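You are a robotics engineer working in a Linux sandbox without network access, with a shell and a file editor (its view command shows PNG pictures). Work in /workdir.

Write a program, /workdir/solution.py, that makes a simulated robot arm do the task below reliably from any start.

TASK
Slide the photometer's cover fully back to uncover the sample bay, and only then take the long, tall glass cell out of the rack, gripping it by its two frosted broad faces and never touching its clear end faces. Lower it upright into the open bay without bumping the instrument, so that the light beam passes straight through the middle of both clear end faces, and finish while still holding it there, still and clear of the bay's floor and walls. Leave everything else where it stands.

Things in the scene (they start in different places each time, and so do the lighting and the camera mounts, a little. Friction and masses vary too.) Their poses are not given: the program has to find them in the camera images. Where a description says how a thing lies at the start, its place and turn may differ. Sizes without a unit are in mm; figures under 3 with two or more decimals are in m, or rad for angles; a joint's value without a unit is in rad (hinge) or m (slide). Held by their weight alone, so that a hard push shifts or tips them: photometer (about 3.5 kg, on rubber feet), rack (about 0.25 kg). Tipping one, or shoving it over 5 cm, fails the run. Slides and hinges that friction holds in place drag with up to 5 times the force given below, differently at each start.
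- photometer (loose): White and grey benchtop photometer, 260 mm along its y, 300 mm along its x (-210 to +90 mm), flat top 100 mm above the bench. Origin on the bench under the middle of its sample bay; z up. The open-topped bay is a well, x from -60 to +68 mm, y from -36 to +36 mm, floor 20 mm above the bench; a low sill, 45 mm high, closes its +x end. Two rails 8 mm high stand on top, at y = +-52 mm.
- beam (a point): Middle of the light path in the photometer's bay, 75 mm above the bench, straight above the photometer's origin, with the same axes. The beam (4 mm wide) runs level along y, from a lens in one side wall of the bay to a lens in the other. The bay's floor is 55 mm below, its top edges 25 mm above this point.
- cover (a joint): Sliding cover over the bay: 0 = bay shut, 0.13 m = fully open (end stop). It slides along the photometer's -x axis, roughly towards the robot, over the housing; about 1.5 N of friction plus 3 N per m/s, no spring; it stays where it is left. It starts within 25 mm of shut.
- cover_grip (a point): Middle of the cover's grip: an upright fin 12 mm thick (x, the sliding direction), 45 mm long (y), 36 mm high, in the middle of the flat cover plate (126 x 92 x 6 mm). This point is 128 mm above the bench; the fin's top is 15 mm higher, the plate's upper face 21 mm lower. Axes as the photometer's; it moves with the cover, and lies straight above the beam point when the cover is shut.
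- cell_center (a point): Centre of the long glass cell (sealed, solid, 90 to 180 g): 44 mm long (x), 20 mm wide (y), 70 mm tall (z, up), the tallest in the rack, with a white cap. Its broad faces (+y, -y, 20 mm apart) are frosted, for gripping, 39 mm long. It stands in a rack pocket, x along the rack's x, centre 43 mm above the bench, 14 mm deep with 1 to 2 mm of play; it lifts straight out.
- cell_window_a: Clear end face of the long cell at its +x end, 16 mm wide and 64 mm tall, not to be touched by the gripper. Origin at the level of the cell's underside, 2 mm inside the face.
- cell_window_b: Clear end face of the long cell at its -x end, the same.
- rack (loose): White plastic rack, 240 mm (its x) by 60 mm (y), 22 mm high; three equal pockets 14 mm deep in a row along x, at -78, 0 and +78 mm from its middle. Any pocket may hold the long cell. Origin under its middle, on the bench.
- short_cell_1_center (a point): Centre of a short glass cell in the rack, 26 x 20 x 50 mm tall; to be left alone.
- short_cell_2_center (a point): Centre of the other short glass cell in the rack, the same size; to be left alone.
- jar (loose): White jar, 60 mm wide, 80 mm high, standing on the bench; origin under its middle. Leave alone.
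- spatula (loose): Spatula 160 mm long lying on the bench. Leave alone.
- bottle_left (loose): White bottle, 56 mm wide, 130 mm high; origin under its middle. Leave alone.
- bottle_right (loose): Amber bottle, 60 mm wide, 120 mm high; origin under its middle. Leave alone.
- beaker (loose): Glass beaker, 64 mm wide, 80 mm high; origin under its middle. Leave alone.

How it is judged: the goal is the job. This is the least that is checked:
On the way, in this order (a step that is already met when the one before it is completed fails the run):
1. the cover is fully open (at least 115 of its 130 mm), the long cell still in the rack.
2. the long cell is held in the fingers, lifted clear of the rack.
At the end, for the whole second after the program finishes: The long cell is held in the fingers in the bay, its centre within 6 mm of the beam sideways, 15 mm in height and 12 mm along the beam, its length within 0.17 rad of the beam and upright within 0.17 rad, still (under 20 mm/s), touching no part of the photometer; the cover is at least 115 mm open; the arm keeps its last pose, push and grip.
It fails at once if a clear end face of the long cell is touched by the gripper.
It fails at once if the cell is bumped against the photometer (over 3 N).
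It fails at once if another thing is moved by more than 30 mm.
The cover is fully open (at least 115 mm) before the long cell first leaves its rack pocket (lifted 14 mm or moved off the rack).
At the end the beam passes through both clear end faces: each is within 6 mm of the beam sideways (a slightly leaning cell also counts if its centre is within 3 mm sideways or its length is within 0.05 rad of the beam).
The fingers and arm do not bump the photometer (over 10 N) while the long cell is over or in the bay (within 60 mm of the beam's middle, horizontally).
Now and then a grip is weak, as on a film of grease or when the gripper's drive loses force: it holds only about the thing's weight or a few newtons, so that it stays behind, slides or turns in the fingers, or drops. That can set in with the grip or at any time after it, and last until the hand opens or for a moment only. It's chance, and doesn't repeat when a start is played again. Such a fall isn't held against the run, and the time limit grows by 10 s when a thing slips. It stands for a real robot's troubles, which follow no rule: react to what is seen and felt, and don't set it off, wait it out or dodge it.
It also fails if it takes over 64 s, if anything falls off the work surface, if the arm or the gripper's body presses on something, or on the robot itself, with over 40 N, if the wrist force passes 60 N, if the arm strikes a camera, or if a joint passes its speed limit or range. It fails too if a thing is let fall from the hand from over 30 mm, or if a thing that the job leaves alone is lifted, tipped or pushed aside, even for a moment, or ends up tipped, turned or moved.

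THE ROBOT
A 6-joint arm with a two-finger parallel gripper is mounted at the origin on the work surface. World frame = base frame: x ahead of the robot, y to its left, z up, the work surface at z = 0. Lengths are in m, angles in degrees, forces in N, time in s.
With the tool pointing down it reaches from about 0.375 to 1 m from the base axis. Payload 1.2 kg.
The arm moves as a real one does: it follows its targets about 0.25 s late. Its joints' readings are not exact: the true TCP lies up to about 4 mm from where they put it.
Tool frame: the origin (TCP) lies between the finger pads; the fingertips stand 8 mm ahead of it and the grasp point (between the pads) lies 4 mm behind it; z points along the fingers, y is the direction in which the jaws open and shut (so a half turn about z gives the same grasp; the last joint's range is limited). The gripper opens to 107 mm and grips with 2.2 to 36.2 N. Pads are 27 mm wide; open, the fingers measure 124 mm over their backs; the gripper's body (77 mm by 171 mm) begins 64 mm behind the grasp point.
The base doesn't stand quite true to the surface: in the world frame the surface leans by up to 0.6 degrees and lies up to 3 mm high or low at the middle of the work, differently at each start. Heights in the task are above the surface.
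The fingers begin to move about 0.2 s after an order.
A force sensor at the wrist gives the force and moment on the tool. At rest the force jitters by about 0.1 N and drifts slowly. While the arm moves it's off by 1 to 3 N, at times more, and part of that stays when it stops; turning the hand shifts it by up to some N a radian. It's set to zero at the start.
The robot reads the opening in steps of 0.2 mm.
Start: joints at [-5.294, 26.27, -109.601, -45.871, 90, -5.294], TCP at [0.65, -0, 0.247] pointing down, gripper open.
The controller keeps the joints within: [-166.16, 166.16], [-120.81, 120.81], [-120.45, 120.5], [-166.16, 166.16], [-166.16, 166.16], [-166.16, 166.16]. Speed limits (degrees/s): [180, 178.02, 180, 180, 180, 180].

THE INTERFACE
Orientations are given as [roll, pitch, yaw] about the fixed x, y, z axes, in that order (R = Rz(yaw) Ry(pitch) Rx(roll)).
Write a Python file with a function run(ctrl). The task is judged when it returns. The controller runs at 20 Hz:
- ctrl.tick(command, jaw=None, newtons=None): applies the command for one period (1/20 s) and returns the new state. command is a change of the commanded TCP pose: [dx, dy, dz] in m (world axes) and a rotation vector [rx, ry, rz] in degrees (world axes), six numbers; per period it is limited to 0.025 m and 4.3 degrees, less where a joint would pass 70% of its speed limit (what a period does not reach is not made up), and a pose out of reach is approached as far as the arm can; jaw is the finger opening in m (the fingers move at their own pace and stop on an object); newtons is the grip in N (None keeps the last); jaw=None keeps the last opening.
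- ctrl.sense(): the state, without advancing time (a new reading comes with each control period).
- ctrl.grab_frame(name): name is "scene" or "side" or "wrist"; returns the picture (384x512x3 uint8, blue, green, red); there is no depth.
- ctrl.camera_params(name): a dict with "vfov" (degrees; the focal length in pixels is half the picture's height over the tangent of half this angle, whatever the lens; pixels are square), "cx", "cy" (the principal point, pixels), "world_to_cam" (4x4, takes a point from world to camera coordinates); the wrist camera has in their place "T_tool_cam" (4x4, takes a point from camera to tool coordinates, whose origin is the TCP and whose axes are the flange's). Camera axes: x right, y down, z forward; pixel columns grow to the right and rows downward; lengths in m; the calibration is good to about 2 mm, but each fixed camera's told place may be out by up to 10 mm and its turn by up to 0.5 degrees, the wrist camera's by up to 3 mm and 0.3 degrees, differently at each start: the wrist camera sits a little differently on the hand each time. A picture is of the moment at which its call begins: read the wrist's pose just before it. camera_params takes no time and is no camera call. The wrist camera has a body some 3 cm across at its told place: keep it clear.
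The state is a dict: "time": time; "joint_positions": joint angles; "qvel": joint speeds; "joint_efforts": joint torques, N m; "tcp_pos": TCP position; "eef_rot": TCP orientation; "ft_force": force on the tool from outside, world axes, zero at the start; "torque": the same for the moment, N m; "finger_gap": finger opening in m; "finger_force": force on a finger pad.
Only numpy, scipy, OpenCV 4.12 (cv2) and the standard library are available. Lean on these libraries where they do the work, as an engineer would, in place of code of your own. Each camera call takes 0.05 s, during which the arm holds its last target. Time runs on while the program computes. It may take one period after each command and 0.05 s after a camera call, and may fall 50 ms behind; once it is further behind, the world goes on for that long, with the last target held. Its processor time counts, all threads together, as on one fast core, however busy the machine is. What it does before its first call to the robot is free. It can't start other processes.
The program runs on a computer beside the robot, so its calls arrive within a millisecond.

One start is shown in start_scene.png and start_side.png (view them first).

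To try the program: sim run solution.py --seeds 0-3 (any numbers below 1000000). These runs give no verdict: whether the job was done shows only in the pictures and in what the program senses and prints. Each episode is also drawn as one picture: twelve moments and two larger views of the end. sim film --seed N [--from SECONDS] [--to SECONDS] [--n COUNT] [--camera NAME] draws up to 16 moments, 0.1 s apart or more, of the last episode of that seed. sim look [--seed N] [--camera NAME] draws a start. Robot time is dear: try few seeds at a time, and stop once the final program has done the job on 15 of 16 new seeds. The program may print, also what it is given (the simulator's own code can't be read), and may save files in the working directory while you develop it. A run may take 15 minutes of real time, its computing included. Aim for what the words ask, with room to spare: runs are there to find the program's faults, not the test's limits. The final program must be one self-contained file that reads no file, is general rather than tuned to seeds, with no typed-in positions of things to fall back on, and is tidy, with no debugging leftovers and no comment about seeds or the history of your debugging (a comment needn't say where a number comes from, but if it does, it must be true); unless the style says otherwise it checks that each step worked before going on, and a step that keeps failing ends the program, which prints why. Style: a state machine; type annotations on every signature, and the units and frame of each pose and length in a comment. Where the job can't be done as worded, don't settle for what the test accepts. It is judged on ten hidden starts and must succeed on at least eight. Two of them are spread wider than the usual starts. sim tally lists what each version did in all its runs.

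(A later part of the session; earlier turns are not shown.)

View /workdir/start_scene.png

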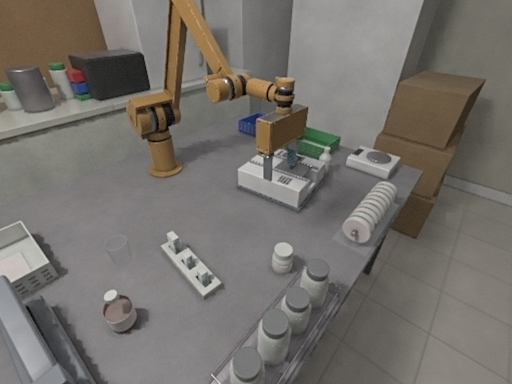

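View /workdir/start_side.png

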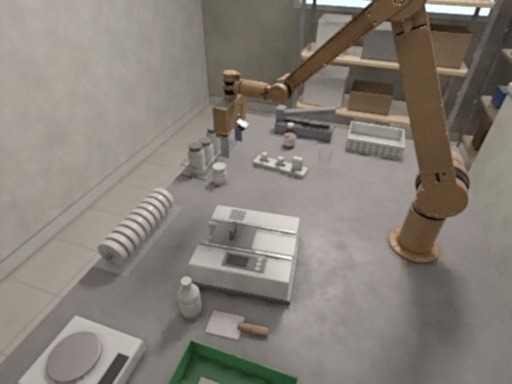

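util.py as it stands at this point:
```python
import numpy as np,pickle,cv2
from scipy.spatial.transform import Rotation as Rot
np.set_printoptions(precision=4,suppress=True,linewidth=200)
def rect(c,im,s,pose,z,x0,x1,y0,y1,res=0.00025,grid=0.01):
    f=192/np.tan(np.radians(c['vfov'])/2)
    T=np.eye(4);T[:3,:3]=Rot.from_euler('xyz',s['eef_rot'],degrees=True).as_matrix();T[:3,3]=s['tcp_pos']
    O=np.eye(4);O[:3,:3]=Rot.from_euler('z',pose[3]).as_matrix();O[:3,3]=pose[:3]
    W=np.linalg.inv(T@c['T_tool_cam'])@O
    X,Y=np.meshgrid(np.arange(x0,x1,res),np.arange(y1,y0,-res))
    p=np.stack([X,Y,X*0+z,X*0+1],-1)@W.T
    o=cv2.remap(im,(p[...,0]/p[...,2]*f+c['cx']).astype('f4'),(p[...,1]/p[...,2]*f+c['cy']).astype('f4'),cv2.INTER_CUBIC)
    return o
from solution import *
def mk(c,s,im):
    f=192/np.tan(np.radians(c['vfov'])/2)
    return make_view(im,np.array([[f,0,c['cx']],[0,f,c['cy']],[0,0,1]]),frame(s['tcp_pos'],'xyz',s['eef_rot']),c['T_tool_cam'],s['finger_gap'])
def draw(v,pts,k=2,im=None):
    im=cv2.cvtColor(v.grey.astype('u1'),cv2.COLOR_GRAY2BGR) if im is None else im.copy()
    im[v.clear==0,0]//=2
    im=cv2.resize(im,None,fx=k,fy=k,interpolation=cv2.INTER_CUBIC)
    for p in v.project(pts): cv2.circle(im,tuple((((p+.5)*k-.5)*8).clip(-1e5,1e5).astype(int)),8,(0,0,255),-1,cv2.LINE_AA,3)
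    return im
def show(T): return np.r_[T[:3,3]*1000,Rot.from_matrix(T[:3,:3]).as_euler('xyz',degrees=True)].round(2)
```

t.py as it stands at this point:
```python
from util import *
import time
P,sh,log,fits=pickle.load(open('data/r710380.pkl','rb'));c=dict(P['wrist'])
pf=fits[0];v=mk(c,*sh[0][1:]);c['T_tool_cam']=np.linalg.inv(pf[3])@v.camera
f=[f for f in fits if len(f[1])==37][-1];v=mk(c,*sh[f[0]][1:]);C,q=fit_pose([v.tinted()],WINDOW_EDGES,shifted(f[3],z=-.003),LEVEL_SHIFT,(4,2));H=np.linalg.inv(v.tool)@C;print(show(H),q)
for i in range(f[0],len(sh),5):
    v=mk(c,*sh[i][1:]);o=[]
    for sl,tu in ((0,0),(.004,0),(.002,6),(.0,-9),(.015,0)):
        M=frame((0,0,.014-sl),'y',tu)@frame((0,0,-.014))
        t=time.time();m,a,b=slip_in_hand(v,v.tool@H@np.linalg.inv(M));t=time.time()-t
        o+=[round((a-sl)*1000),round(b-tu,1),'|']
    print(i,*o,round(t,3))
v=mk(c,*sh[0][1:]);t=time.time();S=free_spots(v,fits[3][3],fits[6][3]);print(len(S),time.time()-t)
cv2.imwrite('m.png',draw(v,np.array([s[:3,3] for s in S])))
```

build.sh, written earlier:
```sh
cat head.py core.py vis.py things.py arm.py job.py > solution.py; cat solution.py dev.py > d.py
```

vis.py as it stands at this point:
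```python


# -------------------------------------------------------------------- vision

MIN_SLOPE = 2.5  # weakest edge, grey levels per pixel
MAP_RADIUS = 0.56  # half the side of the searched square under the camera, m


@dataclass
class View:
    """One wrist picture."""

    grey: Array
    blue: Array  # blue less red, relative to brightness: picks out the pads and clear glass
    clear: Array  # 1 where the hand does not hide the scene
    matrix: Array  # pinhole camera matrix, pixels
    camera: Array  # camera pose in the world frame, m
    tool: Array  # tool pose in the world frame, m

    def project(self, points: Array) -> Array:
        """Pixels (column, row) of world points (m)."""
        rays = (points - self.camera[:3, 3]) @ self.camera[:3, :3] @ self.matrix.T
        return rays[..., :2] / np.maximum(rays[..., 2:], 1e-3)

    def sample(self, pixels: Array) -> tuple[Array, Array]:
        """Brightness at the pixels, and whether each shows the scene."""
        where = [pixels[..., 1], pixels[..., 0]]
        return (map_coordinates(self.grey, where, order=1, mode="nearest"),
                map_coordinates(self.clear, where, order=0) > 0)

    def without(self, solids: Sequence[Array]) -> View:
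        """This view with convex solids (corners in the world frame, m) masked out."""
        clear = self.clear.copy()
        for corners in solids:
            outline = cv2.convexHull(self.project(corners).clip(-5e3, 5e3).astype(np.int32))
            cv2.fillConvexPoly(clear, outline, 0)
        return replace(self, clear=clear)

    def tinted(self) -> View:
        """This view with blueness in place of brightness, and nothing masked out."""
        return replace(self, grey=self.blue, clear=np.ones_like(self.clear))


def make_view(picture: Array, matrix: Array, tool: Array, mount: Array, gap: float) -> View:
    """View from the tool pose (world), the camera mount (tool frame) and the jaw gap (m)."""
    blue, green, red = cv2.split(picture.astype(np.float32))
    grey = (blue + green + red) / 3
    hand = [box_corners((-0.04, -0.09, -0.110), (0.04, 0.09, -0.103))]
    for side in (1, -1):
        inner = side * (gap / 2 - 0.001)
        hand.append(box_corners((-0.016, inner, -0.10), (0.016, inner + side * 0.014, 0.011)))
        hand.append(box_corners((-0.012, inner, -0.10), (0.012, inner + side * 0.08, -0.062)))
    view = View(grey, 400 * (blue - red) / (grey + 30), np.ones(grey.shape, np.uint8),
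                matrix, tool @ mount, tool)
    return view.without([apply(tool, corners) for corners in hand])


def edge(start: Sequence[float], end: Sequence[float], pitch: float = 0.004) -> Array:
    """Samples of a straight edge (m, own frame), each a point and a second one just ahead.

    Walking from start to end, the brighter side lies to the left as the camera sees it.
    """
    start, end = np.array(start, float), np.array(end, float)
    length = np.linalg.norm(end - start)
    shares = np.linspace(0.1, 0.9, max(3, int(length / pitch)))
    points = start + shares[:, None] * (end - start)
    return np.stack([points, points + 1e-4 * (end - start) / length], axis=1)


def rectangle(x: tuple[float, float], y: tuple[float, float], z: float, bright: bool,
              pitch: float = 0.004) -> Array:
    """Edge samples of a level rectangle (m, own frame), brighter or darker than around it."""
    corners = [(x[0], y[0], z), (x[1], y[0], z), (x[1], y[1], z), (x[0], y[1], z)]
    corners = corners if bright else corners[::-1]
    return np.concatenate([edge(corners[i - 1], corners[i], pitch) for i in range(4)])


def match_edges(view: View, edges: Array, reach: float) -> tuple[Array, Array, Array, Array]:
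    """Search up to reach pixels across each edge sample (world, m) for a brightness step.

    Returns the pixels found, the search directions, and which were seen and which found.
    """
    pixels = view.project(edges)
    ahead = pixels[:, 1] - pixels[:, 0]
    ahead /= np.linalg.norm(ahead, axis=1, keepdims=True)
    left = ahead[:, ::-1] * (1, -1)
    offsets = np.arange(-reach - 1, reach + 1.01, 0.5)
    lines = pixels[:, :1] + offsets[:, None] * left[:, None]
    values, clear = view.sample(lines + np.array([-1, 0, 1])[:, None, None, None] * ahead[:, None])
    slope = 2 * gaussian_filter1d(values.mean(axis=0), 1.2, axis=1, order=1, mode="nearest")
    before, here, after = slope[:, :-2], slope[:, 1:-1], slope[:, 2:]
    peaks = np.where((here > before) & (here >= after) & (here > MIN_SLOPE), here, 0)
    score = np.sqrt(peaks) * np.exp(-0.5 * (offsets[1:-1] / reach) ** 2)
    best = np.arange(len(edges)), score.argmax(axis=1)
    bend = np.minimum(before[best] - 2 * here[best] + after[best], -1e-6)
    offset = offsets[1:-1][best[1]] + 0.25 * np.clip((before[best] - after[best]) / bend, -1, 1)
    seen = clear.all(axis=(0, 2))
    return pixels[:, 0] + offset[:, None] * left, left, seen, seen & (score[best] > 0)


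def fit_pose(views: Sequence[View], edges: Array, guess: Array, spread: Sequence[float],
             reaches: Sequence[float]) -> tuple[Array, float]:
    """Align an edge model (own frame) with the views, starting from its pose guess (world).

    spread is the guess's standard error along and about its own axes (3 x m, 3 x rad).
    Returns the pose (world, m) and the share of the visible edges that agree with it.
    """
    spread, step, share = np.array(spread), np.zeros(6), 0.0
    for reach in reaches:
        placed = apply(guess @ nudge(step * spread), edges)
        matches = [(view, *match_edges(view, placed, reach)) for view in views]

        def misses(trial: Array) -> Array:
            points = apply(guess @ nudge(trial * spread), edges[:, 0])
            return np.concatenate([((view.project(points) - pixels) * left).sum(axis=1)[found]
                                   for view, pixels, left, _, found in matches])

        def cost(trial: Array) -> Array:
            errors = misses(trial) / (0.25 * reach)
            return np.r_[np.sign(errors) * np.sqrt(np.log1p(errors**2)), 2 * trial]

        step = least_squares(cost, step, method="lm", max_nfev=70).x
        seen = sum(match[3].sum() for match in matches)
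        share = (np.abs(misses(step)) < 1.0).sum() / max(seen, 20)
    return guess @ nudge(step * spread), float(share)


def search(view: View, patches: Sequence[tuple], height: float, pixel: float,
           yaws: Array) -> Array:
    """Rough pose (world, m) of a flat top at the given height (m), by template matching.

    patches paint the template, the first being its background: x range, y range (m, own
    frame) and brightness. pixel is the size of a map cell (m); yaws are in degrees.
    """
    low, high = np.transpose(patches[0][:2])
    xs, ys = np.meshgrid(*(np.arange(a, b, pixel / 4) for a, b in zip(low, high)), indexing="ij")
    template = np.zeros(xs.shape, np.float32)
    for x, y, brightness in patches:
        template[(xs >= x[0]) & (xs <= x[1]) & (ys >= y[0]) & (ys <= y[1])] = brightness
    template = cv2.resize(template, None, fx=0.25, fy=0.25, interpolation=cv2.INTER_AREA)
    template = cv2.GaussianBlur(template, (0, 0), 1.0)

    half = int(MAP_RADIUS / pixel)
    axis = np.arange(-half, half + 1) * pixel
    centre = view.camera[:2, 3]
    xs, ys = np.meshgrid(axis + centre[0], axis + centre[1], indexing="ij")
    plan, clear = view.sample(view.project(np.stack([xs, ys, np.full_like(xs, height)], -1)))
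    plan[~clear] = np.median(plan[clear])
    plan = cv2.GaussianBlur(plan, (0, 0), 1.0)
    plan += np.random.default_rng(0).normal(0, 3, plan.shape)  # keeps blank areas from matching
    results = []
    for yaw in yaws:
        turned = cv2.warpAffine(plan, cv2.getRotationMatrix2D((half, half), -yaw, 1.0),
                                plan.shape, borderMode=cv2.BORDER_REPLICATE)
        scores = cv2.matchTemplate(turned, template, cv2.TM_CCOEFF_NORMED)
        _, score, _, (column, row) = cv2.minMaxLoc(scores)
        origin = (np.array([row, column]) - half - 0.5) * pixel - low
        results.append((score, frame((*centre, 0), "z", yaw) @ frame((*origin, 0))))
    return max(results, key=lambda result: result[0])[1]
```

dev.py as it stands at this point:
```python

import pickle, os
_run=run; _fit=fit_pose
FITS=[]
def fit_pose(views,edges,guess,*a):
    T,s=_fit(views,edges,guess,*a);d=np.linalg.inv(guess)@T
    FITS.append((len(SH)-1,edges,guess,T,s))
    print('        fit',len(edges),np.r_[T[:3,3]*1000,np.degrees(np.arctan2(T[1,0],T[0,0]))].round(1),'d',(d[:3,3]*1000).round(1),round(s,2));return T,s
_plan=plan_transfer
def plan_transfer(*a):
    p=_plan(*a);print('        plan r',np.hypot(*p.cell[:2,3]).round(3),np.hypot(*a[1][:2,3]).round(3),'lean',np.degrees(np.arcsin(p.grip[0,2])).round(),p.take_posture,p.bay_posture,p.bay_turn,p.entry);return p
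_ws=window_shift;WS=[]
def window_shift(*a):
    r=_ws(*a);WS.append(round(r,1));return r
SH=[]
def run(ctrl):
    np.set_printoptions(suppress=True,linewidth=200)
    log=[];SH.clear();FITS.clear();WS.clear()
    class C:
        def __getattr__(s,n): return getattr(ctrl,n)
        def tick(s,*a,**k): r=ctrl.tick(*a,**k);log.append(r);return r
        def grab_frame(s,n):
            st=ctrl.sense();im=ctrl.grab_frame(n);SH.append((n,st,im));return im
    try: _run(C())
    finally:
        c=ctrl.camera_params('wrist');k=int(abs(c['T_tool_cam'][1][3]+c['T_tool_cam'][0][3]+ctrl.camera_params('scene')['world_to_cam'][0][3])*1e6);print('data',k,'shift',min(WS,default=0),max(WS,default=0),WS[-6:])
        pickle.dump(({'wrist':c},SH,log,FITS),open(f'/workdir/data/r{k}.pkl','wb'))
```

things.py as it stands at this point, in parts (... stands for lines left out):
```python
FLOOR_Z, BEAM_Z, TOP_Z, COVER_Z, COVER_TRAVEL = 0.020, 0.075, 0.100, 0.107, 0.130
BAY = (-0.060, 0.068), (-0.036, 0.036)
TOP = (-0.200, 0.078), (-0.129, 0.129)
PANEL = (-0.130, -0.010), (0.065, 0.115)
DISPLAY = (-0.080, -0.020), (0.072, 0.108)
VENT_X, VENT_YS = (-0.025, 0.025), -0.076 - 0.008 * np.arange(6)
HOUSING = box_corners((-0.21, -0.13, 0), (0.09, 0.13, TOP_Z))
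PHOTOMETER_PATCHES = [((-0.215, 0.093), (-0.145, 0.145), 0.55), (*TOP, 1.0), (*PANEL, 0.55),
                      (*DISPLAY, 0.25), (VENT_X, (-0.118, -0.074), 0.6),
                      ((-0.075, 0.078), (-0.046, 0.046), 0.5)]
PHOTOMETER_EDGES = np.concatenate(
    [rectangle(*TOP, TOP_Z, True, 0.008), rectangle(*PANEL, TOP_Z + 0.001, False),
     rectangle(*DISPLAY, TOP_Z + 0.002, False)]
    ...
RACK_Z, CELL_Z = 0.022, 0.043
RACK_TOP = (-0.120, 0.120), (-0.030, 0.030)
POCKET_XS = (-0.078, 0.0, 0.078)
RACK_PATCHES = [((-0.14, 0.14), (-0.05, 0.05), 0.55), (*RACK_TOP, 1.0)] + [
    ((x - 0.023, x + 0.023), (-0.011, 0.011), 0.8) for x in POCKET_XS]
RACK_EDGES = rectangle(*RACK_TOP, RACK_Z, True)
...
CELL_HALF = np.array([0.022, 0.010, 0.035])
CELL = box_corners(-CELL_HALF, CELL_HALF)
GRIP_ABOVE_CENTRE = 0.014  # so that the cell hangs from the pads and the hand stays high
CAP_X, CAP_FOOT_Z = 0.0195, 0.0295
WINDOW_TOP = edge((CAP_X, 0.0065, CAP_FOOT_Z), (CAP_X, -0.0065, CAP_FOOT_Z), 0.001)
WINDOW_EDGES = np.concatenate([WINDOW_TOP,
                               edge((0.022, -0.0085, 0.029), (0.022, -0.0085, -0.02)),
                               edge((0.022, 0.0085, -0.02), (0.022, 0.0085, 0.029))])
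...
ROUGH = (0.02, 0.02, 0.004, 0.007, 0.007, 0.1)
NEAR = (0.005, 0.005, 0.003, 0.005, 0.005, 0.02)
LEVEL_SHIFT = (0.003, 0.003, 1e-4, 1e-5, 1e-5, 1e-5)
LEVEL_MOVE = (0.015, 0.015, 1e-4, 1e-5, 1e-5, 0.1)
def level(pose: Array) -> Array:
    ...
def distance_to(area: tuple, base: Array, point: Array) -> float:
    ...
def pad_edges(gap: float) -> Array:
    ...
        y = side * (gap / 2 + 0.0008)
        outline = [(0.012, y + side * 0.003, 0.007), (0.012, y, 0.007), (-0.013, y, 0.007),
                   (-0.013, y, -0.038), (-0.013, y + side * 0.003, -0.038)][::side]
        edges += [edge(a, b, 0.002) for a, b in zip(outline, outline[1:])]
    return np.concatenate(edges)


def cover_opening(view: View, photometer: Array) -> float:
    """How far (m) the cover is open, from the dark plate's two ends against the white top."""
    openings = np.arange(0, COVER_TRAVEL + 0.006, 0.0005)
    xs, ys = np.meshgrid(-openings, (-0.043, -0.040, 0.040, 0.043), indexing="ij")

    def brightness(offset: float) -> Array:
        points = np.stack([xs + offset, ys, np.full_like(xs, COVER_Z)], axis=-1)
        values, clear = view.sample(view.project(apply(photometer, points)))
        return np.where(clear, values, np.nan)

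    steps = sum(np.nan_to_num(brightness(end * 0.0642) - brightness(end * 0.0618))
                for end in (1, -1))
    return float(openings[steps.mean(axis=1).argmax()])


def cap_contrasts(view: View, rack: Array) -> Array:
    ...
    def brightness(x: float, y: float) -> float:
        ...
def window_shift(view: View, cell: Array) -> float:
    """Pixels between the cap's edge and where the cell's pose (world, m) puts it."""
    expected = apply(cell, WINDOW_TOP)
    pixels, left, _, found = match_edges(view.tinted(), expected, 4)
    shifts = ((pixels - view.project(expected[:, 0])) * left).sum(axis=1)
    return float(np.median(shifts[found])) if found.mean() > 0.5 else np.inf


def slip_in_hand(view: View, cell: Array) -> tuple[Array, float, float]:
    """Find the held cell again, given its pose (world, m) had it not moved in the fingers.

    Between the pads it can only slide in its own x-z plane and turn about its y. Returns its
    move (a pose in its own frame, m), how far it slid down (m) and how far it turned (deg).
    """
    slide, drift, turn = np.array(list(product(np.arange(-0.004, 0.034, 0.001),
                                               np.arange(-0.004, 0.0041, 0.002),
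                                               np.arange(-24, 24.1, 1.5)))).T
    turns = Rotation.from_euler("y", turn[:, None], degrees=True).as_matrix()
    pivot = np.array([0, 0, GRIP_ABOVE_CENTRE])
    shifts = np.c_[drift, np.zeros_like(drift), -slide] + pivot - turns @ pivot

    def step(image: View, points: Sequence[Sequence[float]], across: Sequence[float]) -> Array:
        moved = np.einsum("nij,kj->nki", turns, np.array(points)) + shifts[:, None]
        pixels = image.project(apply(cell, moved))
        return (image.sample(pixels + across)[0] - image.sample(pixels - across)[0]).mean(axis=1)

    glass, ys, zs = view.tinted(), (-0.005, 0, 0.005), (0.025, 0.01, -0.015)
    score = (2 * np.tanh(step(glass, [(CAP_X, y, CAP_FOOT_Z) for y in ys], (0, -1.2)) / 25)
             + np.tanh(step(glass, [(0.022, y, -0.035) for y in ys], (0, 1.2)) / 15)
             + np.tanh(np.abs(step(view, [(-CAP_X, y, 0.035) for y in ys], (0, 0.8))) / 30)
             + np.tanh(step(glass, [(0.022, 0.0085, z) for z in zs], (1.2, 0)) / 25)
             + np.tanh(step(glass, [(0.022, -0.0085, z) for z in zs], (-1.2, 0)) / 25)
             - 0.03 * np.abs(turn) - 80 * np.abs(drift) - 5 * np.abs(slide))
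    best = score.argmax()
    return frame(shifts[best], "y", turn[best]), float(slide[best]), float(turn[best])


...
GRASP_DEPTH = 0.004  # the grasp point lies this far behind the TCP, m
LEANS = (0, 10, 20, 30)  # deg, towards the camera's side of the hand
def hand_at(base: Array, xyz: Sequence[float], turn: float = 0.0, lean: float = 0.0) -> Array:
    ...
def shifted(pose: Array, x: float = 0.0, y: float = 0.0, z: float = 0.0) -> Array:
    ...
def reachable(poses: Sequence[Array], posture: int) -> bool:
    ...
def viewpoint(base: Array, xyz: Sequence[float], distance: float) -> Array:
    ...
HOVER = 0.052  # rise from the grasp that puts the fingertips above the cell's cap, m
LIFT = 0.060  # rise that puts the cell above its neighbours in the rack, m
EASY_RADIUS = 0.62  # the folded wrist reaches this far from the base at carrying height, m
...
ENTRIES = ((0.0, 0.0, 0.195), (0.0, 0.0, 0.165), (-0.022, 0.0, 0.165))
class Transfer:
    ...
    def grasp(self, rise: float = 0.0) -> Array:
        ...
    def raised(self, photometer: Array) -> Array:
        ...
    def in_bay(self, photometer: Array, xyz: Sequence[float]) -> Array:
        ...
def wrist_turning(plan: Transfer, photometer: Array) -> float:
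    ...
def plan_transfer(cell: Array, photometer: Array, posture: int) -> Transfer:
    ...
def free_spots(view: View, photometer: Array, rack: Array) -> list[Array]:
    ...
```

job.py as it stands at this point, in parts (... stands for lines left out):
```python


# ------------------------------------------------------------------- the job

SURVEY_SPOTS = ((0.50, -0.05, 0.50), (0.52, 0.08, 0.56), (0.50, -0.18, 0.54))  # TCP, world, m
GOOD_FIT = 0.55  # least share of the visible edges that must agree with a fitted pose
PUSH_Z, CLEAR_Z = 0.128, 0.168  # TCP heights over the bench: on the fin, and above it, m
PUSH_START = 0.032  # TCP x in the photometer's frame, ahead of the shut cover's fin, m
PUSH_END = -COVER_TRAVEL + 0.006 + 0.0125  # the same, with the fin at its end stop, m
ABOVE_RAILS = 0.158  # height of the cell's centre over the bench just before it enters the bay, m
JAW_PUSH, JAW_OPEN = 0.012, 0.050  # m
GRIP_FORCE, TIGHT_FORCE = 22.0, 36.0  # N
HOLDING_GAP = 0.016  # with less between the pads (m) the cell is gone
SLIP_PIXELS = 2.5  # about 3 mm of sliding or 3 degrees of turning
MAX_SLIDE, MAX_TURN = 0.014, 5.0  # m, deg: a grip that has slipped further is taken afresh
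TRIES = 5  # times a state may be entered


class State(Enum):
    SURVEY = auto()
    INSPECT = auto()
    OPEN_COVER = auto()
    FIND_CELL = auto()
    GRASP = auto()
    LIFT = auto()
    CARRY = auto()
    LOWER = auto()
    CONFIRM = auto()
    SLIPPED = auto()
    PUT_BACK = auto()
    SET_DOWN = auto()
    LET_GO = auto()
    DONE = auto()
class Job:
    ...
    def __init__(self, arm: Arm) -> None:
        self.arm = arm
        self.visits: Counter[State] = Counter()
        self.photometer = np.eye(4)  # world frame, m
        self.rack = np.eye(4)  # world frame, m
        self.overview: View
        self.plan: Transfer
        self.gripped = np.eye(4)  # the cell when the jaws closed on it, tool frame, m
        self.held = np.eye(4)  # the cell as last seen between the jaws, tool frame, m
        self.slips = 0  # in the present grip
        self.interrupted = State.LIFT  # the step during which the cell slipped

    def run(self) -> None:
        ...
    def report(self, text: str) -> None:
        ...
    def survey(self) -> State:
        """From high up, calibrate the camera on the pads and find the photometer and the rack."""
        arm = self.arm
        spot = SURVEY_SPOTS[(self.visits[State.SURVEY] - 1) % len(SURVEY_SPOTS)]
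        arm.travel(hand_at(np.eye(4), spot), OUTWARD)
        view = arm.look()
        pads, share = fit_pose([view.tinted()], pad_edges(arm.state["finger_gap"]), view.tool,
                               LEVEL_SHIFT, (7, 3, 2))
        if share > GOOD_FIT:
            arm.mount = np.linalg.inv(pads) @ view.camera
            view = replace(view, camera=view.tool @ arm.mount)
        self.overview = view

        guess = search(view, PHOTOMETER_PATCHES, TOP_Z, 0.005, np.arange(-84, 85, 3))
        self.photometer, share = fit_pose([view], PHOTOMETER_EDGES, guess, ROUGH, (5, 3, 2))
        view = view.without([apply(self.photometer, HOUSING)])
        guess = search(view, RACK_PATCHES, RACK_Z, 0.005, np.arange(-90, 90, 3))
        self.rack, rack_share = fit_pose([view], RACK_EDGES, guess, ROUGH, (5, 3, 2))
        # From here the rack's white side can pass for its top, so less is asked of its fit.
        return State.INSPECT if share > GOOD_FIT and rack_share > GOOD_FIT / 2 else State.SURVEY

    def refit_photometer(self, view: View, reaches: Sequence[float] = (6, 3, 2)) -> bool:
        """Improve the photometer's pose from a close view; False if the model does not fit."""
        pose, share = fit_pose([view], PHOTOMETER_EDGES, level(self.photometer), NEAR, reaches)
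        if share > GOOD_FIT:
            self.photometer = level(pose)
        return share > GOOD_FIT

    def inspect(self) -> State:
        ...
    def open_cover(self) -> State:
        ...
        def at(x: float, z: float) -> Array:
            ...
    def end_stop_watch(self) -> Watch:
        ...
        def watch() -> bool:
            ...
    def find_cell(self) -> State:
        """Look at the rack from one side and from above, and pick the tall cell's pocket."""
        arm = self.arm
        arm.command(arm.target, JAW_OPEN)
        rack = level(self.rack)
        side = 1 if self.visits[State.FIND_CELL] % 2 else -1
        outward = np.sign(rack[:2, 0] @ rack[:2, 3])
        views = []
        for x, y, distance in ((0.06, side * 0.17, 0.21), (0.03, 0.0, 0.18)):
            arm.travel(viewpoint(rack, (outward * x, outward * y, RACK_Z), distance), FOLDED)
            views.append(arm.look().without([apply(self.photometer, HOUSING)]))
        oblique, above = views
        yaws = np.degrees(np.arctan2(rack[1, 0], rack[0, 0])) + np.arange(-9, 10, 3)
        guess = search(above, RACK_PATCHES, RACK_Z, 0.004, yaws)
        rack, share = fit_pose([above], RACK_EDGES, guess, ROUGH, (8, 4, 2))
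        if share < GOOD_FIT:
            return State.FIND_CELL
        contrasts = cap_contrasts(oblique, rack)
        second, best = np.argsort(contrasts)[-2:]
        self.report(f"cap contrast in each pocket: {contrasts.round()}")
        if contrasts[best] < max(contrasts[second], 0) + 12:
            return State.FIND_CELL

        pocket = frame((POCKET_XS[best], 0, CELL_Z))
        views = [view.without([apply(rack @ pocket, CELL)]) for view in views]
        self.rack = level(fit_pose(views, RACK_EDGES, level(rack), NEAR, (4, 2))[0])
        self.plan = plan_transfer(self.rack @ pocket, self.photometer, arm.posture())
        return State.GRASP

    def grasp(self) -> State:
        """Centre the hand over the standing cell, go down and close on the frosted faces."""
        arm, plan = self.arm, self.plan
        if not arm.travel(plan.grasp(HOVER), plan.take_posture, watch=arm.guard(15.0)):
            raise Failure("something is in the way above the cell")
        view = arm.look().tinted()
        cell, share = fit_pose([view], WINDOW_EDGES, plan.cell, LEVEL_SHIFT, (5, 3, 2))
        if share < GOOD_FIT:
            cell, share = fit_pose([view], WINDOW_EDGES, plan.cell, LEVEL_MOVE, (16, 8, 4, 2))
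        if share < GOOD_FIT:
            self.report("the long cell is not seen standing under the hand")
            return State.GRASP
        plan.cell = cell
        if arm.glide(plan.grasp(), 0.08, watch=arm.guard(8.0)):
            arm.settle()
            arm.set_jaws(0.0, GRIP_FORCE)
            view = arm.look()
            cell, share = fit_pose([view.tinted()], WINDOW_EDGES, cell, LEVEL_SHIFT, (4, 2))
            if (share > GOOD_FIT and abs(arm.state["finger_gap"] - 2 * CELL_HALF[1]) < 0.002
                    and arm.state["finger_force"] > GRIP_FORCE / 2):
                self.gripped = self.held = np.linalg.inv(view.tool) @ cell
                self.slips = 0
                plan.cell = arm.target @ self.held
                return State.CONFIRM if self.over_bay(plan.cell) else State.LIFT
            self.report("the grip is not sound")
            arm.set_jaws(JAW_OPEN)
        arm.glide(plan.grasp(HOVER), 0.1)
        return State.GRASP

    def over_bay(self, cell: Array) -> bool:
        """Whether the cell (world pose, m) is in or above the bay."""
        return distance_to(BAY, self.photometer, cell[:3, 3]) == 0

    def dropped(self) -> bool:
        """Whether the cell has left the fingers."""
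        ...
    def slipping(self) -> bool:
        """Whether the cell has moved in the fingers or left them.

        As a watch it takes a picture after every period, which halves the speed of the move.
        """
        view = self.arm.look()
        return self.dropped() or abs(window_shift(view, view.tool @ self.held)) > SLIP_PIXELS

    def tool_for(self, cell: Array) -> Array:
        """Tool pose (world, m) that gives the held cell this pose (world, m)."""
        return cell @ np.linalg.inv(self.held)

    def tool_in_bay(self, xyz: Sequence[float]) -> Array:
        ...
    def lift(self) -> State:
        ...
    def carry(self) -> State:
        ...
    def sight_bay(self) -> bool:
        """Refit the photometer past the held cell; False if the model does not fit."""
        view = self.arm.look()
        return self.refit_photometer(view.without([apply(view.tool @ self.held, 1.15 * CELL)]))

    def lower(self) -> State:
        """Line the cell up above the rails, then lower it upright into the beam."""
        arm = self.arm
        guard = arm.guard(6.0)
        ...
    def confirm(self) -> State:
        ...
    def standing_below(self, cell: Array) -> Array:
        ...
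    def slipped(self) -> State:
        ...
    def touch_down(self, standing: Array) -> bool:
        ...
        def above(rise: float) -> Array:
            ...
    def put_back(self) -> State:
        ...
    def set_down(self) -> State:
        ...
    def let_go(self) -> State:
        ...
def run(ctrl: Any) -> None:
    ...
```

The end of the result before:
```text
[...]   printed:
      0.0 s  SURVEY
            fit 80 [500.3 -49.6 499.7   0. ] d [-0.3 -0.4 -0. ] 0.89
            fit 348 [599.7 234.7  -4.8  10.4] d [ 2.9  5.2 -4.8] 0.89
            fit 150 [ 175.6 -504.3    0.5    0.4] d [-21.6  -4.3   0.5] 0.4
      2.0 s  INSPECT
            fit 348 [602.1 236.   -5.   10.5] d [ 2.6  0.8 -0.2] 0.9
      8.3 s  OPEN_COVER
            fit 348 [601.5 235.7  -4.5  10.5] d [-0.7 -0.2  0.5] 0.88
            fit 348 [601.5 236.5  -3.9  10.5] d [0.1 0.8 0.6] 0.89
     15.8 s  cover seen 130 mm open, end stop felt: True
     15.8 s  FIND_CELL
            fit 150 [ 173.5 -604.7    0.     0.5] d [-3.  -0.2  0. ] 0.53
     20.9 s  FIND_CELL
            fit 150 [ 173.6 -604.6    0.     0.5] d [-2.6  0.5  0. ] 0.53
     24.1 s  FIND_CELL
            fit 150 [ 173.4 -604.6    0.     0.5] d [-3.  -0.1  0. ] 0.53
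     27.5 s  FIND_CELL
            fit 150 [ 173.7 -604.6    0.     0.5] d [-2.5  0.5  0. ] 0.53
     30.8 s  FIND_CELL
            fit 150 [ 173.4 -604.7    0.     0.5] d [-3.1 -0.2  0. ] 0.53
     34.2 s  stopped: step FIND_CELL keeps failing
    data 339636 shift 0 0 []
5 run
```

```bash
cd /workdir; cat >> util.py <<'E'
def load(k):
    P,sh,log,fits=pickle.load(open(f'data/r{k}.pkl','rb'));c=dict(P['wrist'])
    pf=fits[0];v=mk(c,*sh[0][1:]);c['T_tool_cam']=np.linalg.inv(pf[3])@v.camera
    return c,sh,log,fits
E
cat > t.py <<'E'
from util import *
c,sh,log,fits=load(339636)
top=cv2.resize(sh[0][2],None,fx=1.5,fy=1.5)
o=[];o2=[]
for k,ts in((371863,(20.5,21.85,22.5,22.8,23.0,23.1,23.55,30.25)),(375058,(28.9,29.05))):
  c,sh,log,fits=load(k)
  f=[f for f in fits if len(f[1])==37][1];v=mk(c,*sh[f[0]][1:]);H=np.linalg.inv(v.tool)@f[3]
  for t in ts:
    i=int(np.argmin([abs(s[1]['time']-t) for s in sh]));v=mk(c,*sh[i][1:]);v.clear[:]=1
    print(t,window_shift(v,v.tool@H),sh[i][1]['finger_force'],sh[i][1]['finger_gap'],sh[i][1]['ft_force'])
    g=lambda im:draw(v,apply(v.tool@H,WINDOW_EDGES[::2,0]),4,im)[680:1220,900:1100]
    o.append(g(sh[i][2]));o2.append(g(cv2.cvtColor(np.clip(v.blue*2+128,0,255).astype('u1'),cv2.COLOR_GRAY2BGR)))
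cv2.imwrite('m.png',np.vstack([np.hstack(o),np.hstack(o2)]));cv2.imwrite('m2.png',top)
E
python3 t.py
```

View /workdir/m.png

View /workdir/m2.png

```text
20.5 inf 0.0 0.049914 [-1.0076 -0.719  -0.0473]
21.85 0.03348254784941767 21.938675343990326 0.020000999999999998 [-1.0779 -0.6869  1.1409]
22.5 -0.3683457970619159 21.935994029045105 0.020000999999999998 [-1.0108 -0.9873 -1.1648]
22.8 0.9060221388935967 21.93607985973358 0.020000999999999998 [-0.5896 -0.4078 -1.372 ]
23.0 1.2184518426656852 21.935725808143616 0.020000999999999998 [-1.3274 -0.9509 -1.9127]
23.1 3.838759116828432 21.936334669589996 0.020000999999999998 [-1.0614 -0.604  -1.6687]
23.55 -1.7635925342328882 35.923036336898804 0.019823999999999998 [-1.183  -0.8192 -1.3805]
30.25 -0.2808285653591067 21.942331194877625 0.020000999999999998 [-1.3006 -0.7475  1.1446]
28.9 -0.42619667947291956 21.899236142635345 0.020000999999999998 [ 0.6243 -0.4875 -1.253 ]
29.05 inf 21.899406909942627 0.020000999999999998 [ 1.5003 -0.7181 -2.9004]
```

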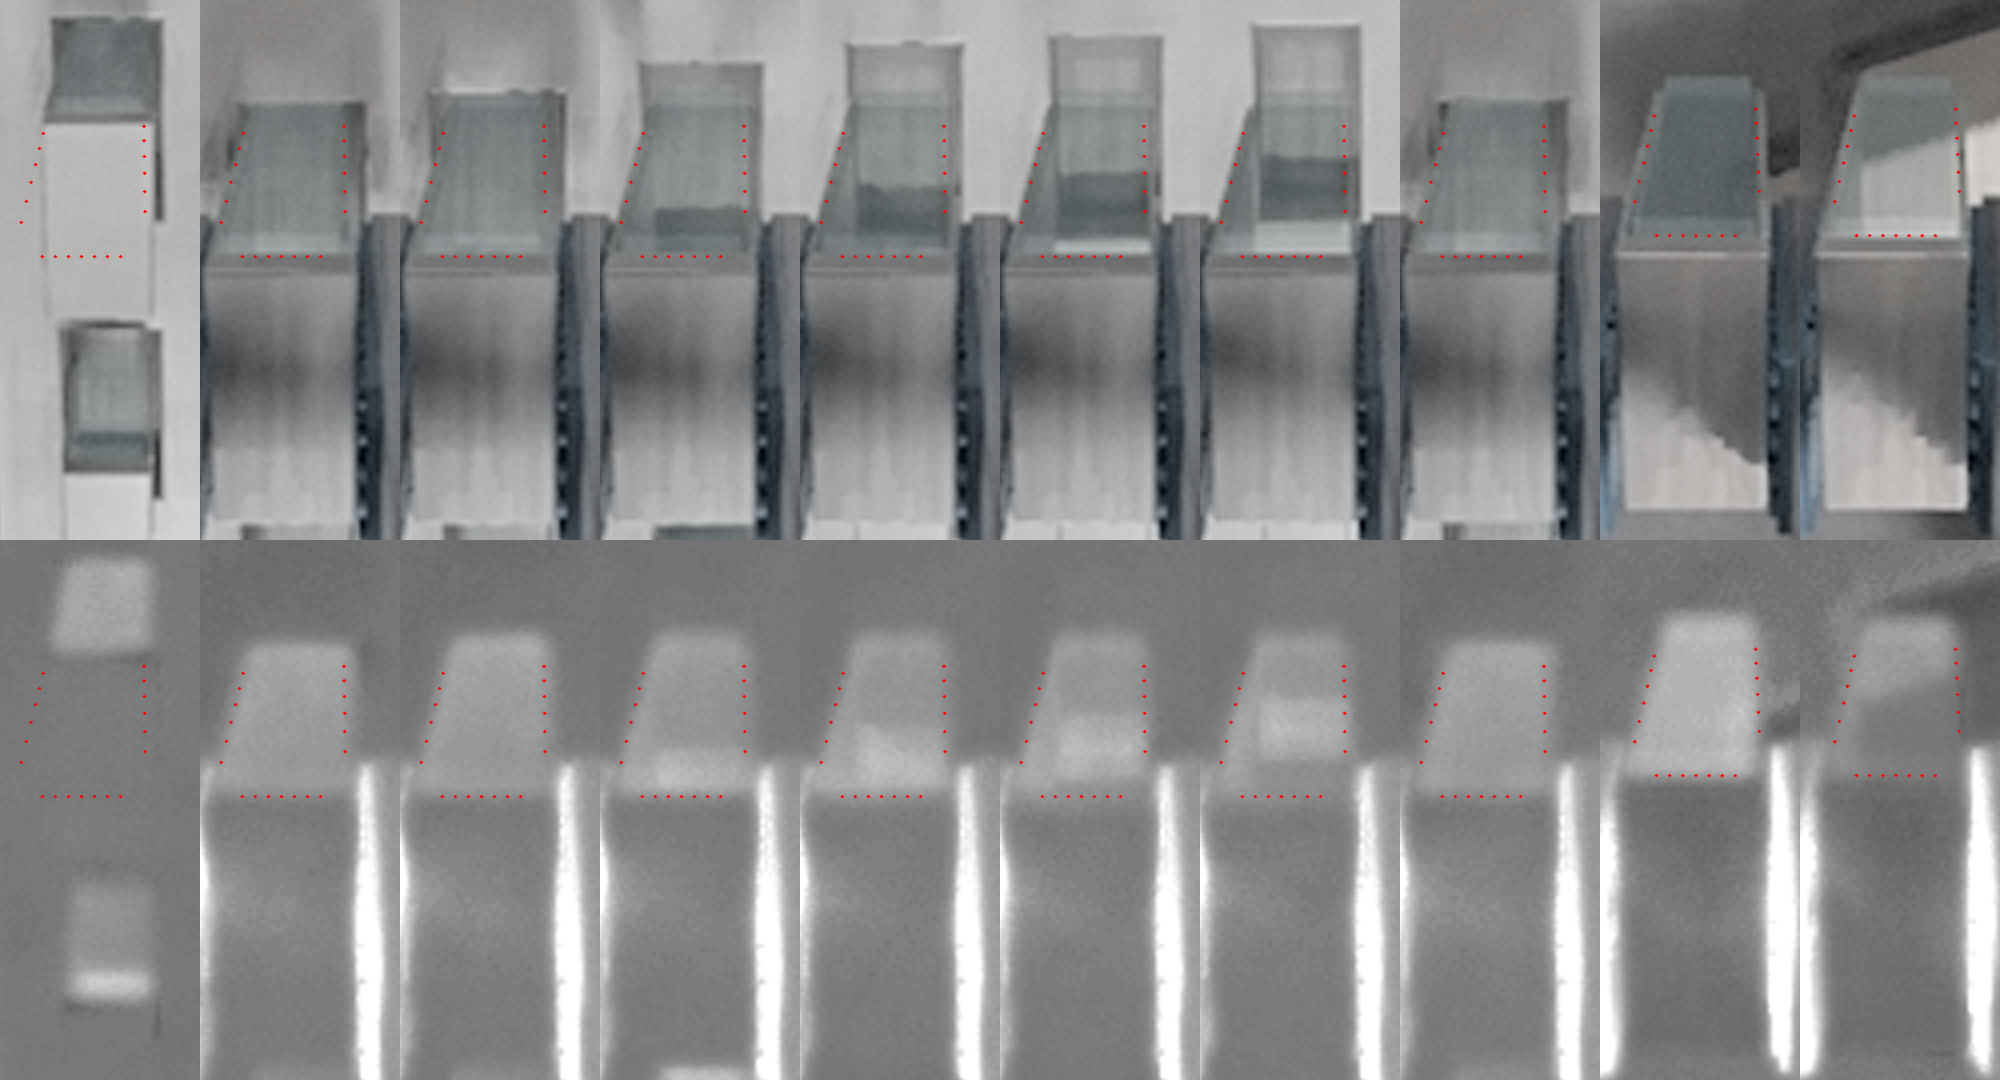

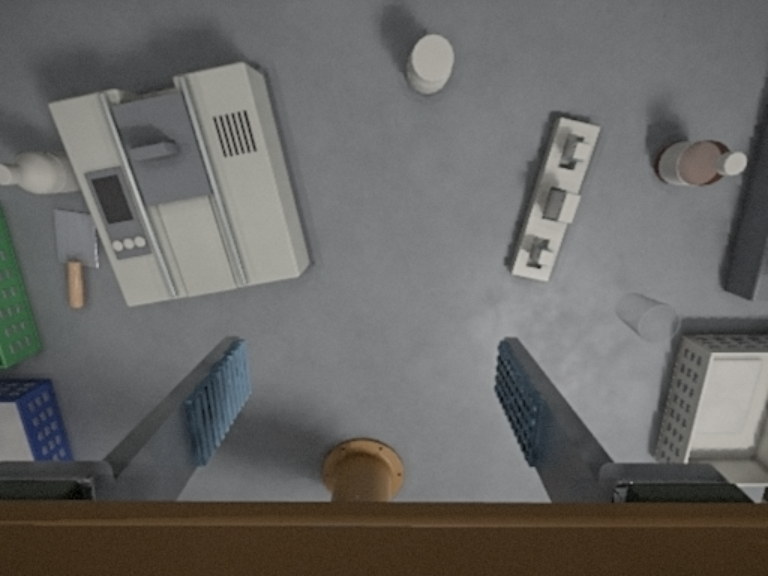

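```bash
cd /workdir; python3 - <<'E'
s=open('vis.py').read()
s=s.replace('''           yaws: Array) -> Array:
    """Rough pose (world, m) of a flat top at the given height (m), by template matching.
''','''           yaws: Array, count: int = 1) -> list[Array]:
    """The best rough poses (world, m) of a flat top at a height (m), by template matching.
''')
a=s.index("        _, score, _, (column")
s=s[:a]+'''        for _ in range(count):
            _, score, _, (column, row) = cv2.minMaxLoc(scores)
            cv2.circle(scores, (column, row), int(APART / pixel), -1.0, cv2.FILLED)
            origin = (np.array([row, column]) - half - 0.5) * pixel - low
            results.append((score, frame((*centre, 0), "z", yaw) @ frame((*origin, 0))))
    poses: list[Array] = []
    for _, pose in sorted(results, key=lambda result: -result[0]):
        if all(np.linalg.norm((pose - other)[:2, 3]) > APART for other in poses):
            poses.append(pose)
    return poses[:count]
'''
s=s.replace("MAP_RADIUS =","APART = 0.1  # matches nearer to each other than this (m) are one and the same\nMAP_RADIUS =")
open('vis.py','w').write(s)

s=open('things.py').read()
a=s.index("def window_shift");b=s.index("def slip_in_hand")
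s=s[:a]+'''def cap_in_place(view: View, cell: Array) -> bool:
    """Whether the clear face meets the cap within 2 pixels of where the pose (world, m) says."""
    return bool(match_edges(view.tinted(), apply(cell, WINDOW_TOP), 2)[3].mean() > 0.5)


'''+s[b:]
s=s.replace('''def cover_opening''','''def rack_candidates(view: View) -> list[Array]:
    """Poses (world, m) of things that look like the rack in a distant view, likeliest first."""
    ranked = []
    for guess in search(view, RACK_PATCHES, RACK_Z, 0.005, np.arange(-90, 90, 3), 4):
        pose, share = fit_pose([view], RACK_EDGES, guess, ROUGH, (5, 3, 2))
        _, clear = view.sample(view.project(apply(pose, RACK_EDGES[:, 0])))
        ranked.append((share * clear.mean(), level(pose)))
    ranked.sort(key=lambda candidate: -candidate[0])
    return [pose for share, pose in ranked if share > 0.3]


def cover_opening''')
open('things.py','w').write(s)

s=open('job.py').read()
s=s.replace("np.arange(-84, 85, 3))","np.arange(-84, 85, 3))[0]").replace("0.004, yaws)","0.004, yaws)[0]")
a=s.index("        view = view.without([apply(self.photometer, HOUSING)])");b=s.index("    def refit_photometer")
s=s[:a]+'''        self.candidates = rack_candidates(view.without([apply(self.photometer, HOUSING)]))
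        return State.INSPECT if share > GOOD_FIT and self.candidates else State.SURVEY

'''+s[b:]
s=s.replace("        self.overview: View\n","        self.candidates: list[Array] = []  # for the rack, world frame, m\n        self.overview: View\n")
s=s.replace("        rack = level(self.rack)\n        side","        rack = self.candidates[0]\n        side")
s=s.replace('''        if share < GOOD_FIT:
            return State.FIND_CELL
        contrasts''','''        if share < GOOD_FIT:
            self.candidates = self.candidates[1:] + [level(rack)]
            return State.FIND_CELL
        contrasts''')
s=s.replace('''        view = self.arm.look()
        return self.dropped() or abs(window_shift(view, view.tool @ self.held)) > SLIP_PIXELS
''','''        view = self.arm.look()
        cell = view.tool @ self.held
        if self.dropped() or cap_in_place(view, cell):
            return self.dropped()
        # What lies behind the glass can hide that one edge, so the others are asked as well.
        _, slide, turn = slip_in_hand(view, cell)
        return slide > SLIP_SLIDE or abs(turn) > SLIP_TURN
''')
s=s.replace("SLIP_PIXELS = 2.5  # about 3 mm of sliding or 3 degrees of turning","SLIP_SLIDE, SLIP_TURN = 0.0035, 2.5  # m, deg: more than this in the fingers is a slip")
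s=s.replace("PUSH_Z, CLEAR_Z =","FAIR_FIT = 0.45  # the same for the clear glass, whose edges are faint\nPUSH_Z, CLEAR_Z =",1)
a=s.index("    def grasp");b=s.index("    def over_bay")
s=s[:a]+s[a:b].replace("GOOD_FIT","FAIR_FIT")+s[b:]
open('job.py','w').write(s)
s=open('dev.py').read()
s=s.replace('''_ws=window_shift;WS=[]
def window_shift(*a):
    r=_ws(*a);WS.append(round(r,1));return r''','''_ws=slip_in_hand;WS=[]
def slip_in_hand(*a):
    r=_ws(*a);WS.append((round(SH[-1][1]['time'],2),round(r[1]*1000),r[2]));return r''').replace("'shift',min(WS,default=0),max(WS,default=0),WS[-6:])","'est',WS)")
open('dev.py','w').write(s)
E
sh build.sh; (cat d.py; echo "Job.inspect=lambda s: State.DONE") > sv.py; sim run sv.py --seeds 100-119 > sv.log; grep -E "fit|data" sv.log | cut -c9- | head -150
```

```text
    fit 80 [499.4 -50.5 500.3   0. ] d [-1.1  0.5 -0. ] 0.88
    fit 348 [543.9 197.6  -4.  -15.1] d [ 1.7  2.2 -4. ] 0.96
    fit 150 [ 560.1 -214.9    1.2   24.1] d [ 0.1 -1.9  1.2] 1.0
    fit 150 [ 692.  -156.     4.1   23.6] d [1.5 1.4 4.1] 0.52
    fit 150 [488.1 111.9   0.  -15. ] d [ 0. -0.  0.] 0.0
    fit 150 [597.  170.7   0.   75. ] d [0. 0. 0.] 0.0
 358786 est []
    fit 80 [499.5 -51.1 499.9   0. ] d [-1.   1.1 -0. ] 0.91
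    fit 348 [622.  230.9  -5.9   4. ] d [-0.8  7.  -5.9] 0.92
    fit 150 [ 507.9 -180.9   -0.8   19.7] d [ 0.5  3.5 -0.8] 1.0
    fit 150 [691.2 299.6   0.  -84. ] d [-0.  0.  0.] 0.0
    fit 150 [613.4 130.6   0.    6. ] d [-0.  0.  0.] 0.0
    fit 150 [599.8 383.    0.    3. ] d [0. 0. 0.] 0.0
 337838 est []
    fit 80 [502.3 -50.6 499.7   0. ] d [1.7 0.6 0. ] 0.61
    fit 348 [535.5 193.5  -4.2  -6. ] d [-0.5  6.2 -4.2] 0.97
    fit 150 [ 483.4 -215.    -1.9   12.2] d [-2.5  3.1 -1.9] 1.0
    fit 150 [426.7 349.6   0.   -6. ] d [0. 0. 0.] 0.0
    fit 150 [530.8 339.3   0.   -3. ] d [0. 0. 0.] 0.0
    fit 150 [ 662.2 -396.2   -0.2  -37.2] d [  1.6 -10.6  -0.2] 0.05
 375689 est []
    fit 80 [500.1 -52.1 500.3   0. ] d [-0.5  2.1 -0. ] 0.86
    fit 348 [586.5 268.6  -6.8  13. ] d [ 1.5  3.6 -6.8] 0.97
    fit 150 [ 448.3 -394.4   -2.9    7. ] d [ 1.4 -5.9 -2.9] 0.93
    fit 150 [594.9 167.8   0.   15. ] d [0. 0. 0.] 0.0
    fit 150 [666.  271.7   0.  -78. ] d [0. 0. 0.] 0.0
    fit 150 [314.4 314.6  -0.2 -77.9] d [ 4.8  0.  -0.2] 0.03
 352723 est []
    fit 80 [499.2 -49.9 499.9   0. ] d [-1.3 -0.1 -0. ] 0.96
    fit 348 [605.2 273.9  -2.2 -12.1] d [-2.1  5.4 -2.2] 0.89
    fit 150 [ 493.6 -313.6   -3.2  -11.4] d [ 0.9  2.6 -3.2] 0.92
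    fit 150 [611.1 435.8   0.  -12. ] d [0. 0. 0.] 0.0
    fit 150 [ 424.5 -221.6    0.1   -9.4] d [-0.5 -7.9  0.1] 0.26
    fit 150 [681.5 334.    0.   78. ] d [0. 0. 0.] 0.0
 374048 est []
    fit 80 [500.8 -53.1 499.9   0. ] d [0.3 3.1 0. ] 0.94
    fit 348 [689.2 110.8  -2.3   1.2] d [ 1.3 -3.5 -2.3] 0.99
    fit 150 [ 545.3 -254.5    1.2    7.9] d [-1.8 -2.9  1.2] 1.0
    fit 150 [661. 320.   0.  -3.] d [0. 0. 0.] 0.0
    fit 150 [589.  -92.3   0.1   1.2] d [7.7 4.1 0.1] 0.32
    fit 150 [586.4  13.5   0.    0. ] d [0. 0. 0.] 0.0
 350357 est []
    fit 80 [500.9 -50.7 499.6   0. ] d [ 0.2  0.7 -0. ] 0.75
    fit 348 [676.4  77.3  -3.7  -0.6] d [-0.3  1.1 -3.7] 0.95
    fit 150 [ 425.4 -305.1   -0.2  -22.1] d [-1.6 -1.7 -0.2] 0.92
    fit 150 [616.8 -18.8   0.    0. ] d [0. 0. 0.] 0.0
    fit 150 [ 557.4 -147.    -0.    -5.7] d [ 5.4 15.6 -0. ] 0.21
    fit 150 [ 818.9 -377.     0.   -87. ] d [0. 0. 0.] 0.0
 371321 est []
    fit 80 [501.4 -51.8 499.6   0. ] d [0.7 1.8 0. ] 0.86
    fit 348 [551.6 271.5  -5.3   8.9] d [ 1.8  5.2 -5.3] 0.94
    fit 150 [ 447.5 -285.6    0.2   11.5] d [1.3 0.5 0.2] 1.0
    fit 150 [272.2 -92.    0.2  56.5] d [-0.4 13.   0.2] 0.11
    fit 150 [622.7 268.1   0.  -84. ] d [-0.  0.  0.] 0.0
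    fit 150 [545.7 169.1   0.    9. ] d [-0.  0.  0.] 0.0
 378455 est []
    fit 80 [498.9 -50.1 499.9   0. ] d [-1.9  0.1  0. ] 0.59
    fit 348 [531.1 155.5  -1.9  -4.4] d [-3.8  1.8 -1.9] 0.95
    fit 150 [ 592.9 -181.5   -0.8   11.8] d [-1.9 -0.8 -0.8] 1.0
    fit 150 [759.5  -4.4   0.  -91. ] d [0.  0.7 0. ] 0.11
    fit 150 [401.1  70.6   0.   -6. ] d [0. 0. 0.] 0.0
    fit 150 [532.6 385.8   0.3   3.6] d [0.4 8.4 0.3] 0.05
 343495 est []
    fit 80 [502.  -53.5 499.6   0. ] d [1.3 3.5 0. ] 0.96
    fit 348 [492.8 246.6  -4.2  -5.2] d [-3.5  2.5 -4.2] 0.85
    fit 150 [554.8 310.9   0.   87. ] d [0. 0. 0.] 0.0
    fit 150 [ 614.7 -358.5    4.2  -12.2] d [1.7 5.8 4.2] 0.93
    fit 150 [ 344.3 -335.3    0.    30. ] d [-0.2 -7.1  0. ] 0.1
    fit 150 [378.4 412.9   0.   -6. ] d [0. 0. 0.] 0.0
 359444 est []
    fit 80 [499.2 -50.7 500.    0. ] d [-1.2  0.7 -0. ] 0.88
    fit 348 [688.   94.4  -2.1   0.7] d [ 0.1  3.2 -2.1] 0.89
    fit 150 [ 595.9 -163.1    0.1   31.1] d [-1.8  2.3  0.1] 1.0
    fit 150 [632.9 320.2  -0.2   0.3] d [-0.3 -9.  -0.2] 0.25
    fit 150 [ 618.9 -343.2   -0.1  -61.8] d [-6.7 -2.9 -0.1] 0.17
    fit 150 [ 507.7 -128.6   -0.2   28.9] d [  0.4 -11.6  -0.2] 0.17
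 374181 est []
    fit 80 [499.8 -51.4 499.9   0. ] d [-0.7  1.4 -0. ] 0.85
    fit 348 [667.5 116.5   5.9   6.1] d [2.6 0.1 5.9] 0.68
    fit 150 [649.8 260.4   0.    6. ] d [0. 0. 0.] 0.0
    fit 150 [ 465.5 -345.2    2.7   22.7] d [2.2 4.9 2.7] 0.92
    fit 150 [ 331.9 -404.8   -0.    24.9] d [-5.7  1.4 -0. ] 0.41
    fit 150 [ 197.6 -189.7    0.    30. ] d [0. 0. 0.] 0.0
 349124 est []
    fit 80 [501.1 -52.2 499.9   0. ] d [ 0.6  2.2 -0. ] 0.91
    fit 348 [577.7 184.7  -7.3 -15.6] d [-0.2  2.3 -7.3] 0.88
    fit 150 [ 529.1 -273.7   -1.7   -5.8] d [-3.8 -0.9 -1.7] 0.96
    fit 150 [732.3  71.9  -0.1 -86. ] d [-0.5 -5.7 -0.1] 0.07
    fit 150 [729.1 340.7  -0.3 -89.1] d [ 0.1  3.5 -0.3] 0.33
    fit 150 [729.9 235.8   0.2 -90.1] d [-0.  -1.2  0.2] 0.36
 364922 est []
    fit 80 [503.8 -51.1 499.9   0. ] d [3.3 1.1 0. ] 0.91
    fit 348 [485.9 189.4  -0.9   4.6] d [-1.5  1.4 -0.9] 0.97
    fit 150 [ 499.1 -312.3    1.1   -5.6] d [ 2.9 -1.   1.1] 0.93
    fit 150 [542.7 188.9   0.  -84. ] d [-0.  0.  0.] 0.0
    fit 150 [537.2 286.   -0.1 -91.5] d [ 2.8 -0.3 -0.1] 0.65
    fit 150 [ 194.3 -517.5    0.4   -0.8] d [  0.5 -13.7   0.4] 0.39
 320975 est []
    fit 80 [500.4 -50.9 500.1   0. ] d [-0.2  0.9  0. ] 0.81
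    fit 348 [584.3  98.   -9.3   7.8] d [-3.6 -0.3 -9.3] 0.93
    fit 150 [ 487.9 -178.7    2.7    2.8] d [-0.4 -4.8  2.7] 0.9
    fit 150 [ 187.9 -576.2    1.7    0.2] d [-0.8  3.8  1.7] 0.98
    fit 150 [754.8 348.    0.   86.8] d [-0.  -1.4  0. ] 0.01
    fit 150 [487.  -13.6   0.    6. ] d [0. 0. 0.] 0.0
 369813 est []
    fit 80 [501.9 -50.3 499.7   0. ] d [1.3 0.3 0. ] 0.71
    fit 348 [520.5  89.4  -7.8  11.7] d [-3.4  3.4 -7.8] 0.93
    fit 150 [ 551.  -215.4   -3.9   13.4] d [-1.8 -1.  -3.9] 1.0
    fit 150 [750.4 -16.2  -0.6  85. ] d [ 1.7  2.5 -0.6] 0.1
    fit 150 [319.   43.1   0.  -78. ] d [ 0. -0.  0.] 0.0
    fit 150 [216.9  28.7  -0.1 -80.5] d [-2.1 12.1 -0.1] 0.31
 349152 est []
    fit 80 [504.  -49.1 500.1   0. ] d [ 3.4 -0.9  0. ] 0.88
    fit 348 [475.1 195.7  -3.5  16. ] d [-4.1 -0.1 -3.5] 0.85
    fit 150 [ 566.9 -216.    -0.1   -5. ] d [ 0.1 -1.1 -0.1] 0.99
    fit 150 [318.8 397.5   0.6   8.6] d [ 0.8 17.5  0.6] 0.12
    fit 150 [214.7  53.4   0.3 -74.4] d [  0.1 -12.4   0.3] 0.01
    fit 150 [640.  112.2  -0.1 -65.9] d [  1.1 -14.3  -0.1] 0.09
 338069 est []
    fit 80 [502.3 -51.1 499.3   0. ] d [1.5 1.1 0. ] 0.61
    fit 348 [636.9 257.5  -3.4  -4.1] d [-0.3  3.3 -3.4] 0.87
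    fit 150 [ 750.  -304.8   -0.   -87.3] d [-0.2 -4.  -0. ] 0.02
    fit 150 [ 546.3 -317.9   -4.4   -9.4] d [-3.   2.9 -4.4] 0.93
    fit 150 [441.2 338.6   0.   84. ] d [0. 0. 0.] 0.0
    fit 150 [715.9 325.2   0.   87. ] d [0. 0. 0.] 0.0
 354484 est []
    fit 80 [501.7 -49.7 499.8   0. ] d [ 1.2 -0.3  0. ] 0.85
    fit 348 [547.6 113.   -6.   -9.3] d [ 0.8  0.1 -6. ] 0.96
    fit 150 [ 532.8 -174.2    1.2   20.2] d [-1.4 -3.6  1.2] 0.9
    fit 150 [185.8 157.    0.   -6.4] d [0.  4.1 0. ] 0.01
    fit 150 [ 671.5 -135.9    0.1   10.8] d [ 2.6 -2.8  0.1] 0.24
    fit 150 [502.3  23.9   0.   -9. ] d [0. 0. 0.] 0.0
 329908 est []
    fit 80 [498.3 -51.3 499.8   0. ] d [-2.3  1.3 -0. ] 0.85
    fit 348 [549.4 285.9  -1.8 -11.7] d [ 0.   3.9 -1.8] 0.9
    fit 150 [ 528.1 -377.6   -1.5  -26.1] d [ 1.5 -0.9 -1.5] 0.92
    fit 150 [333.3 -37.7   0.2 -30.6] d [-10.9   6.4   0.2] 0.03
    fit 150 [622.8 342.9   0.   78. ] d [0. 0. 0.] 0.0
    fit 150 [484.8 198.5   0.  -12. ] d [0. 0. 0.] 0.0
 349740 est []
```

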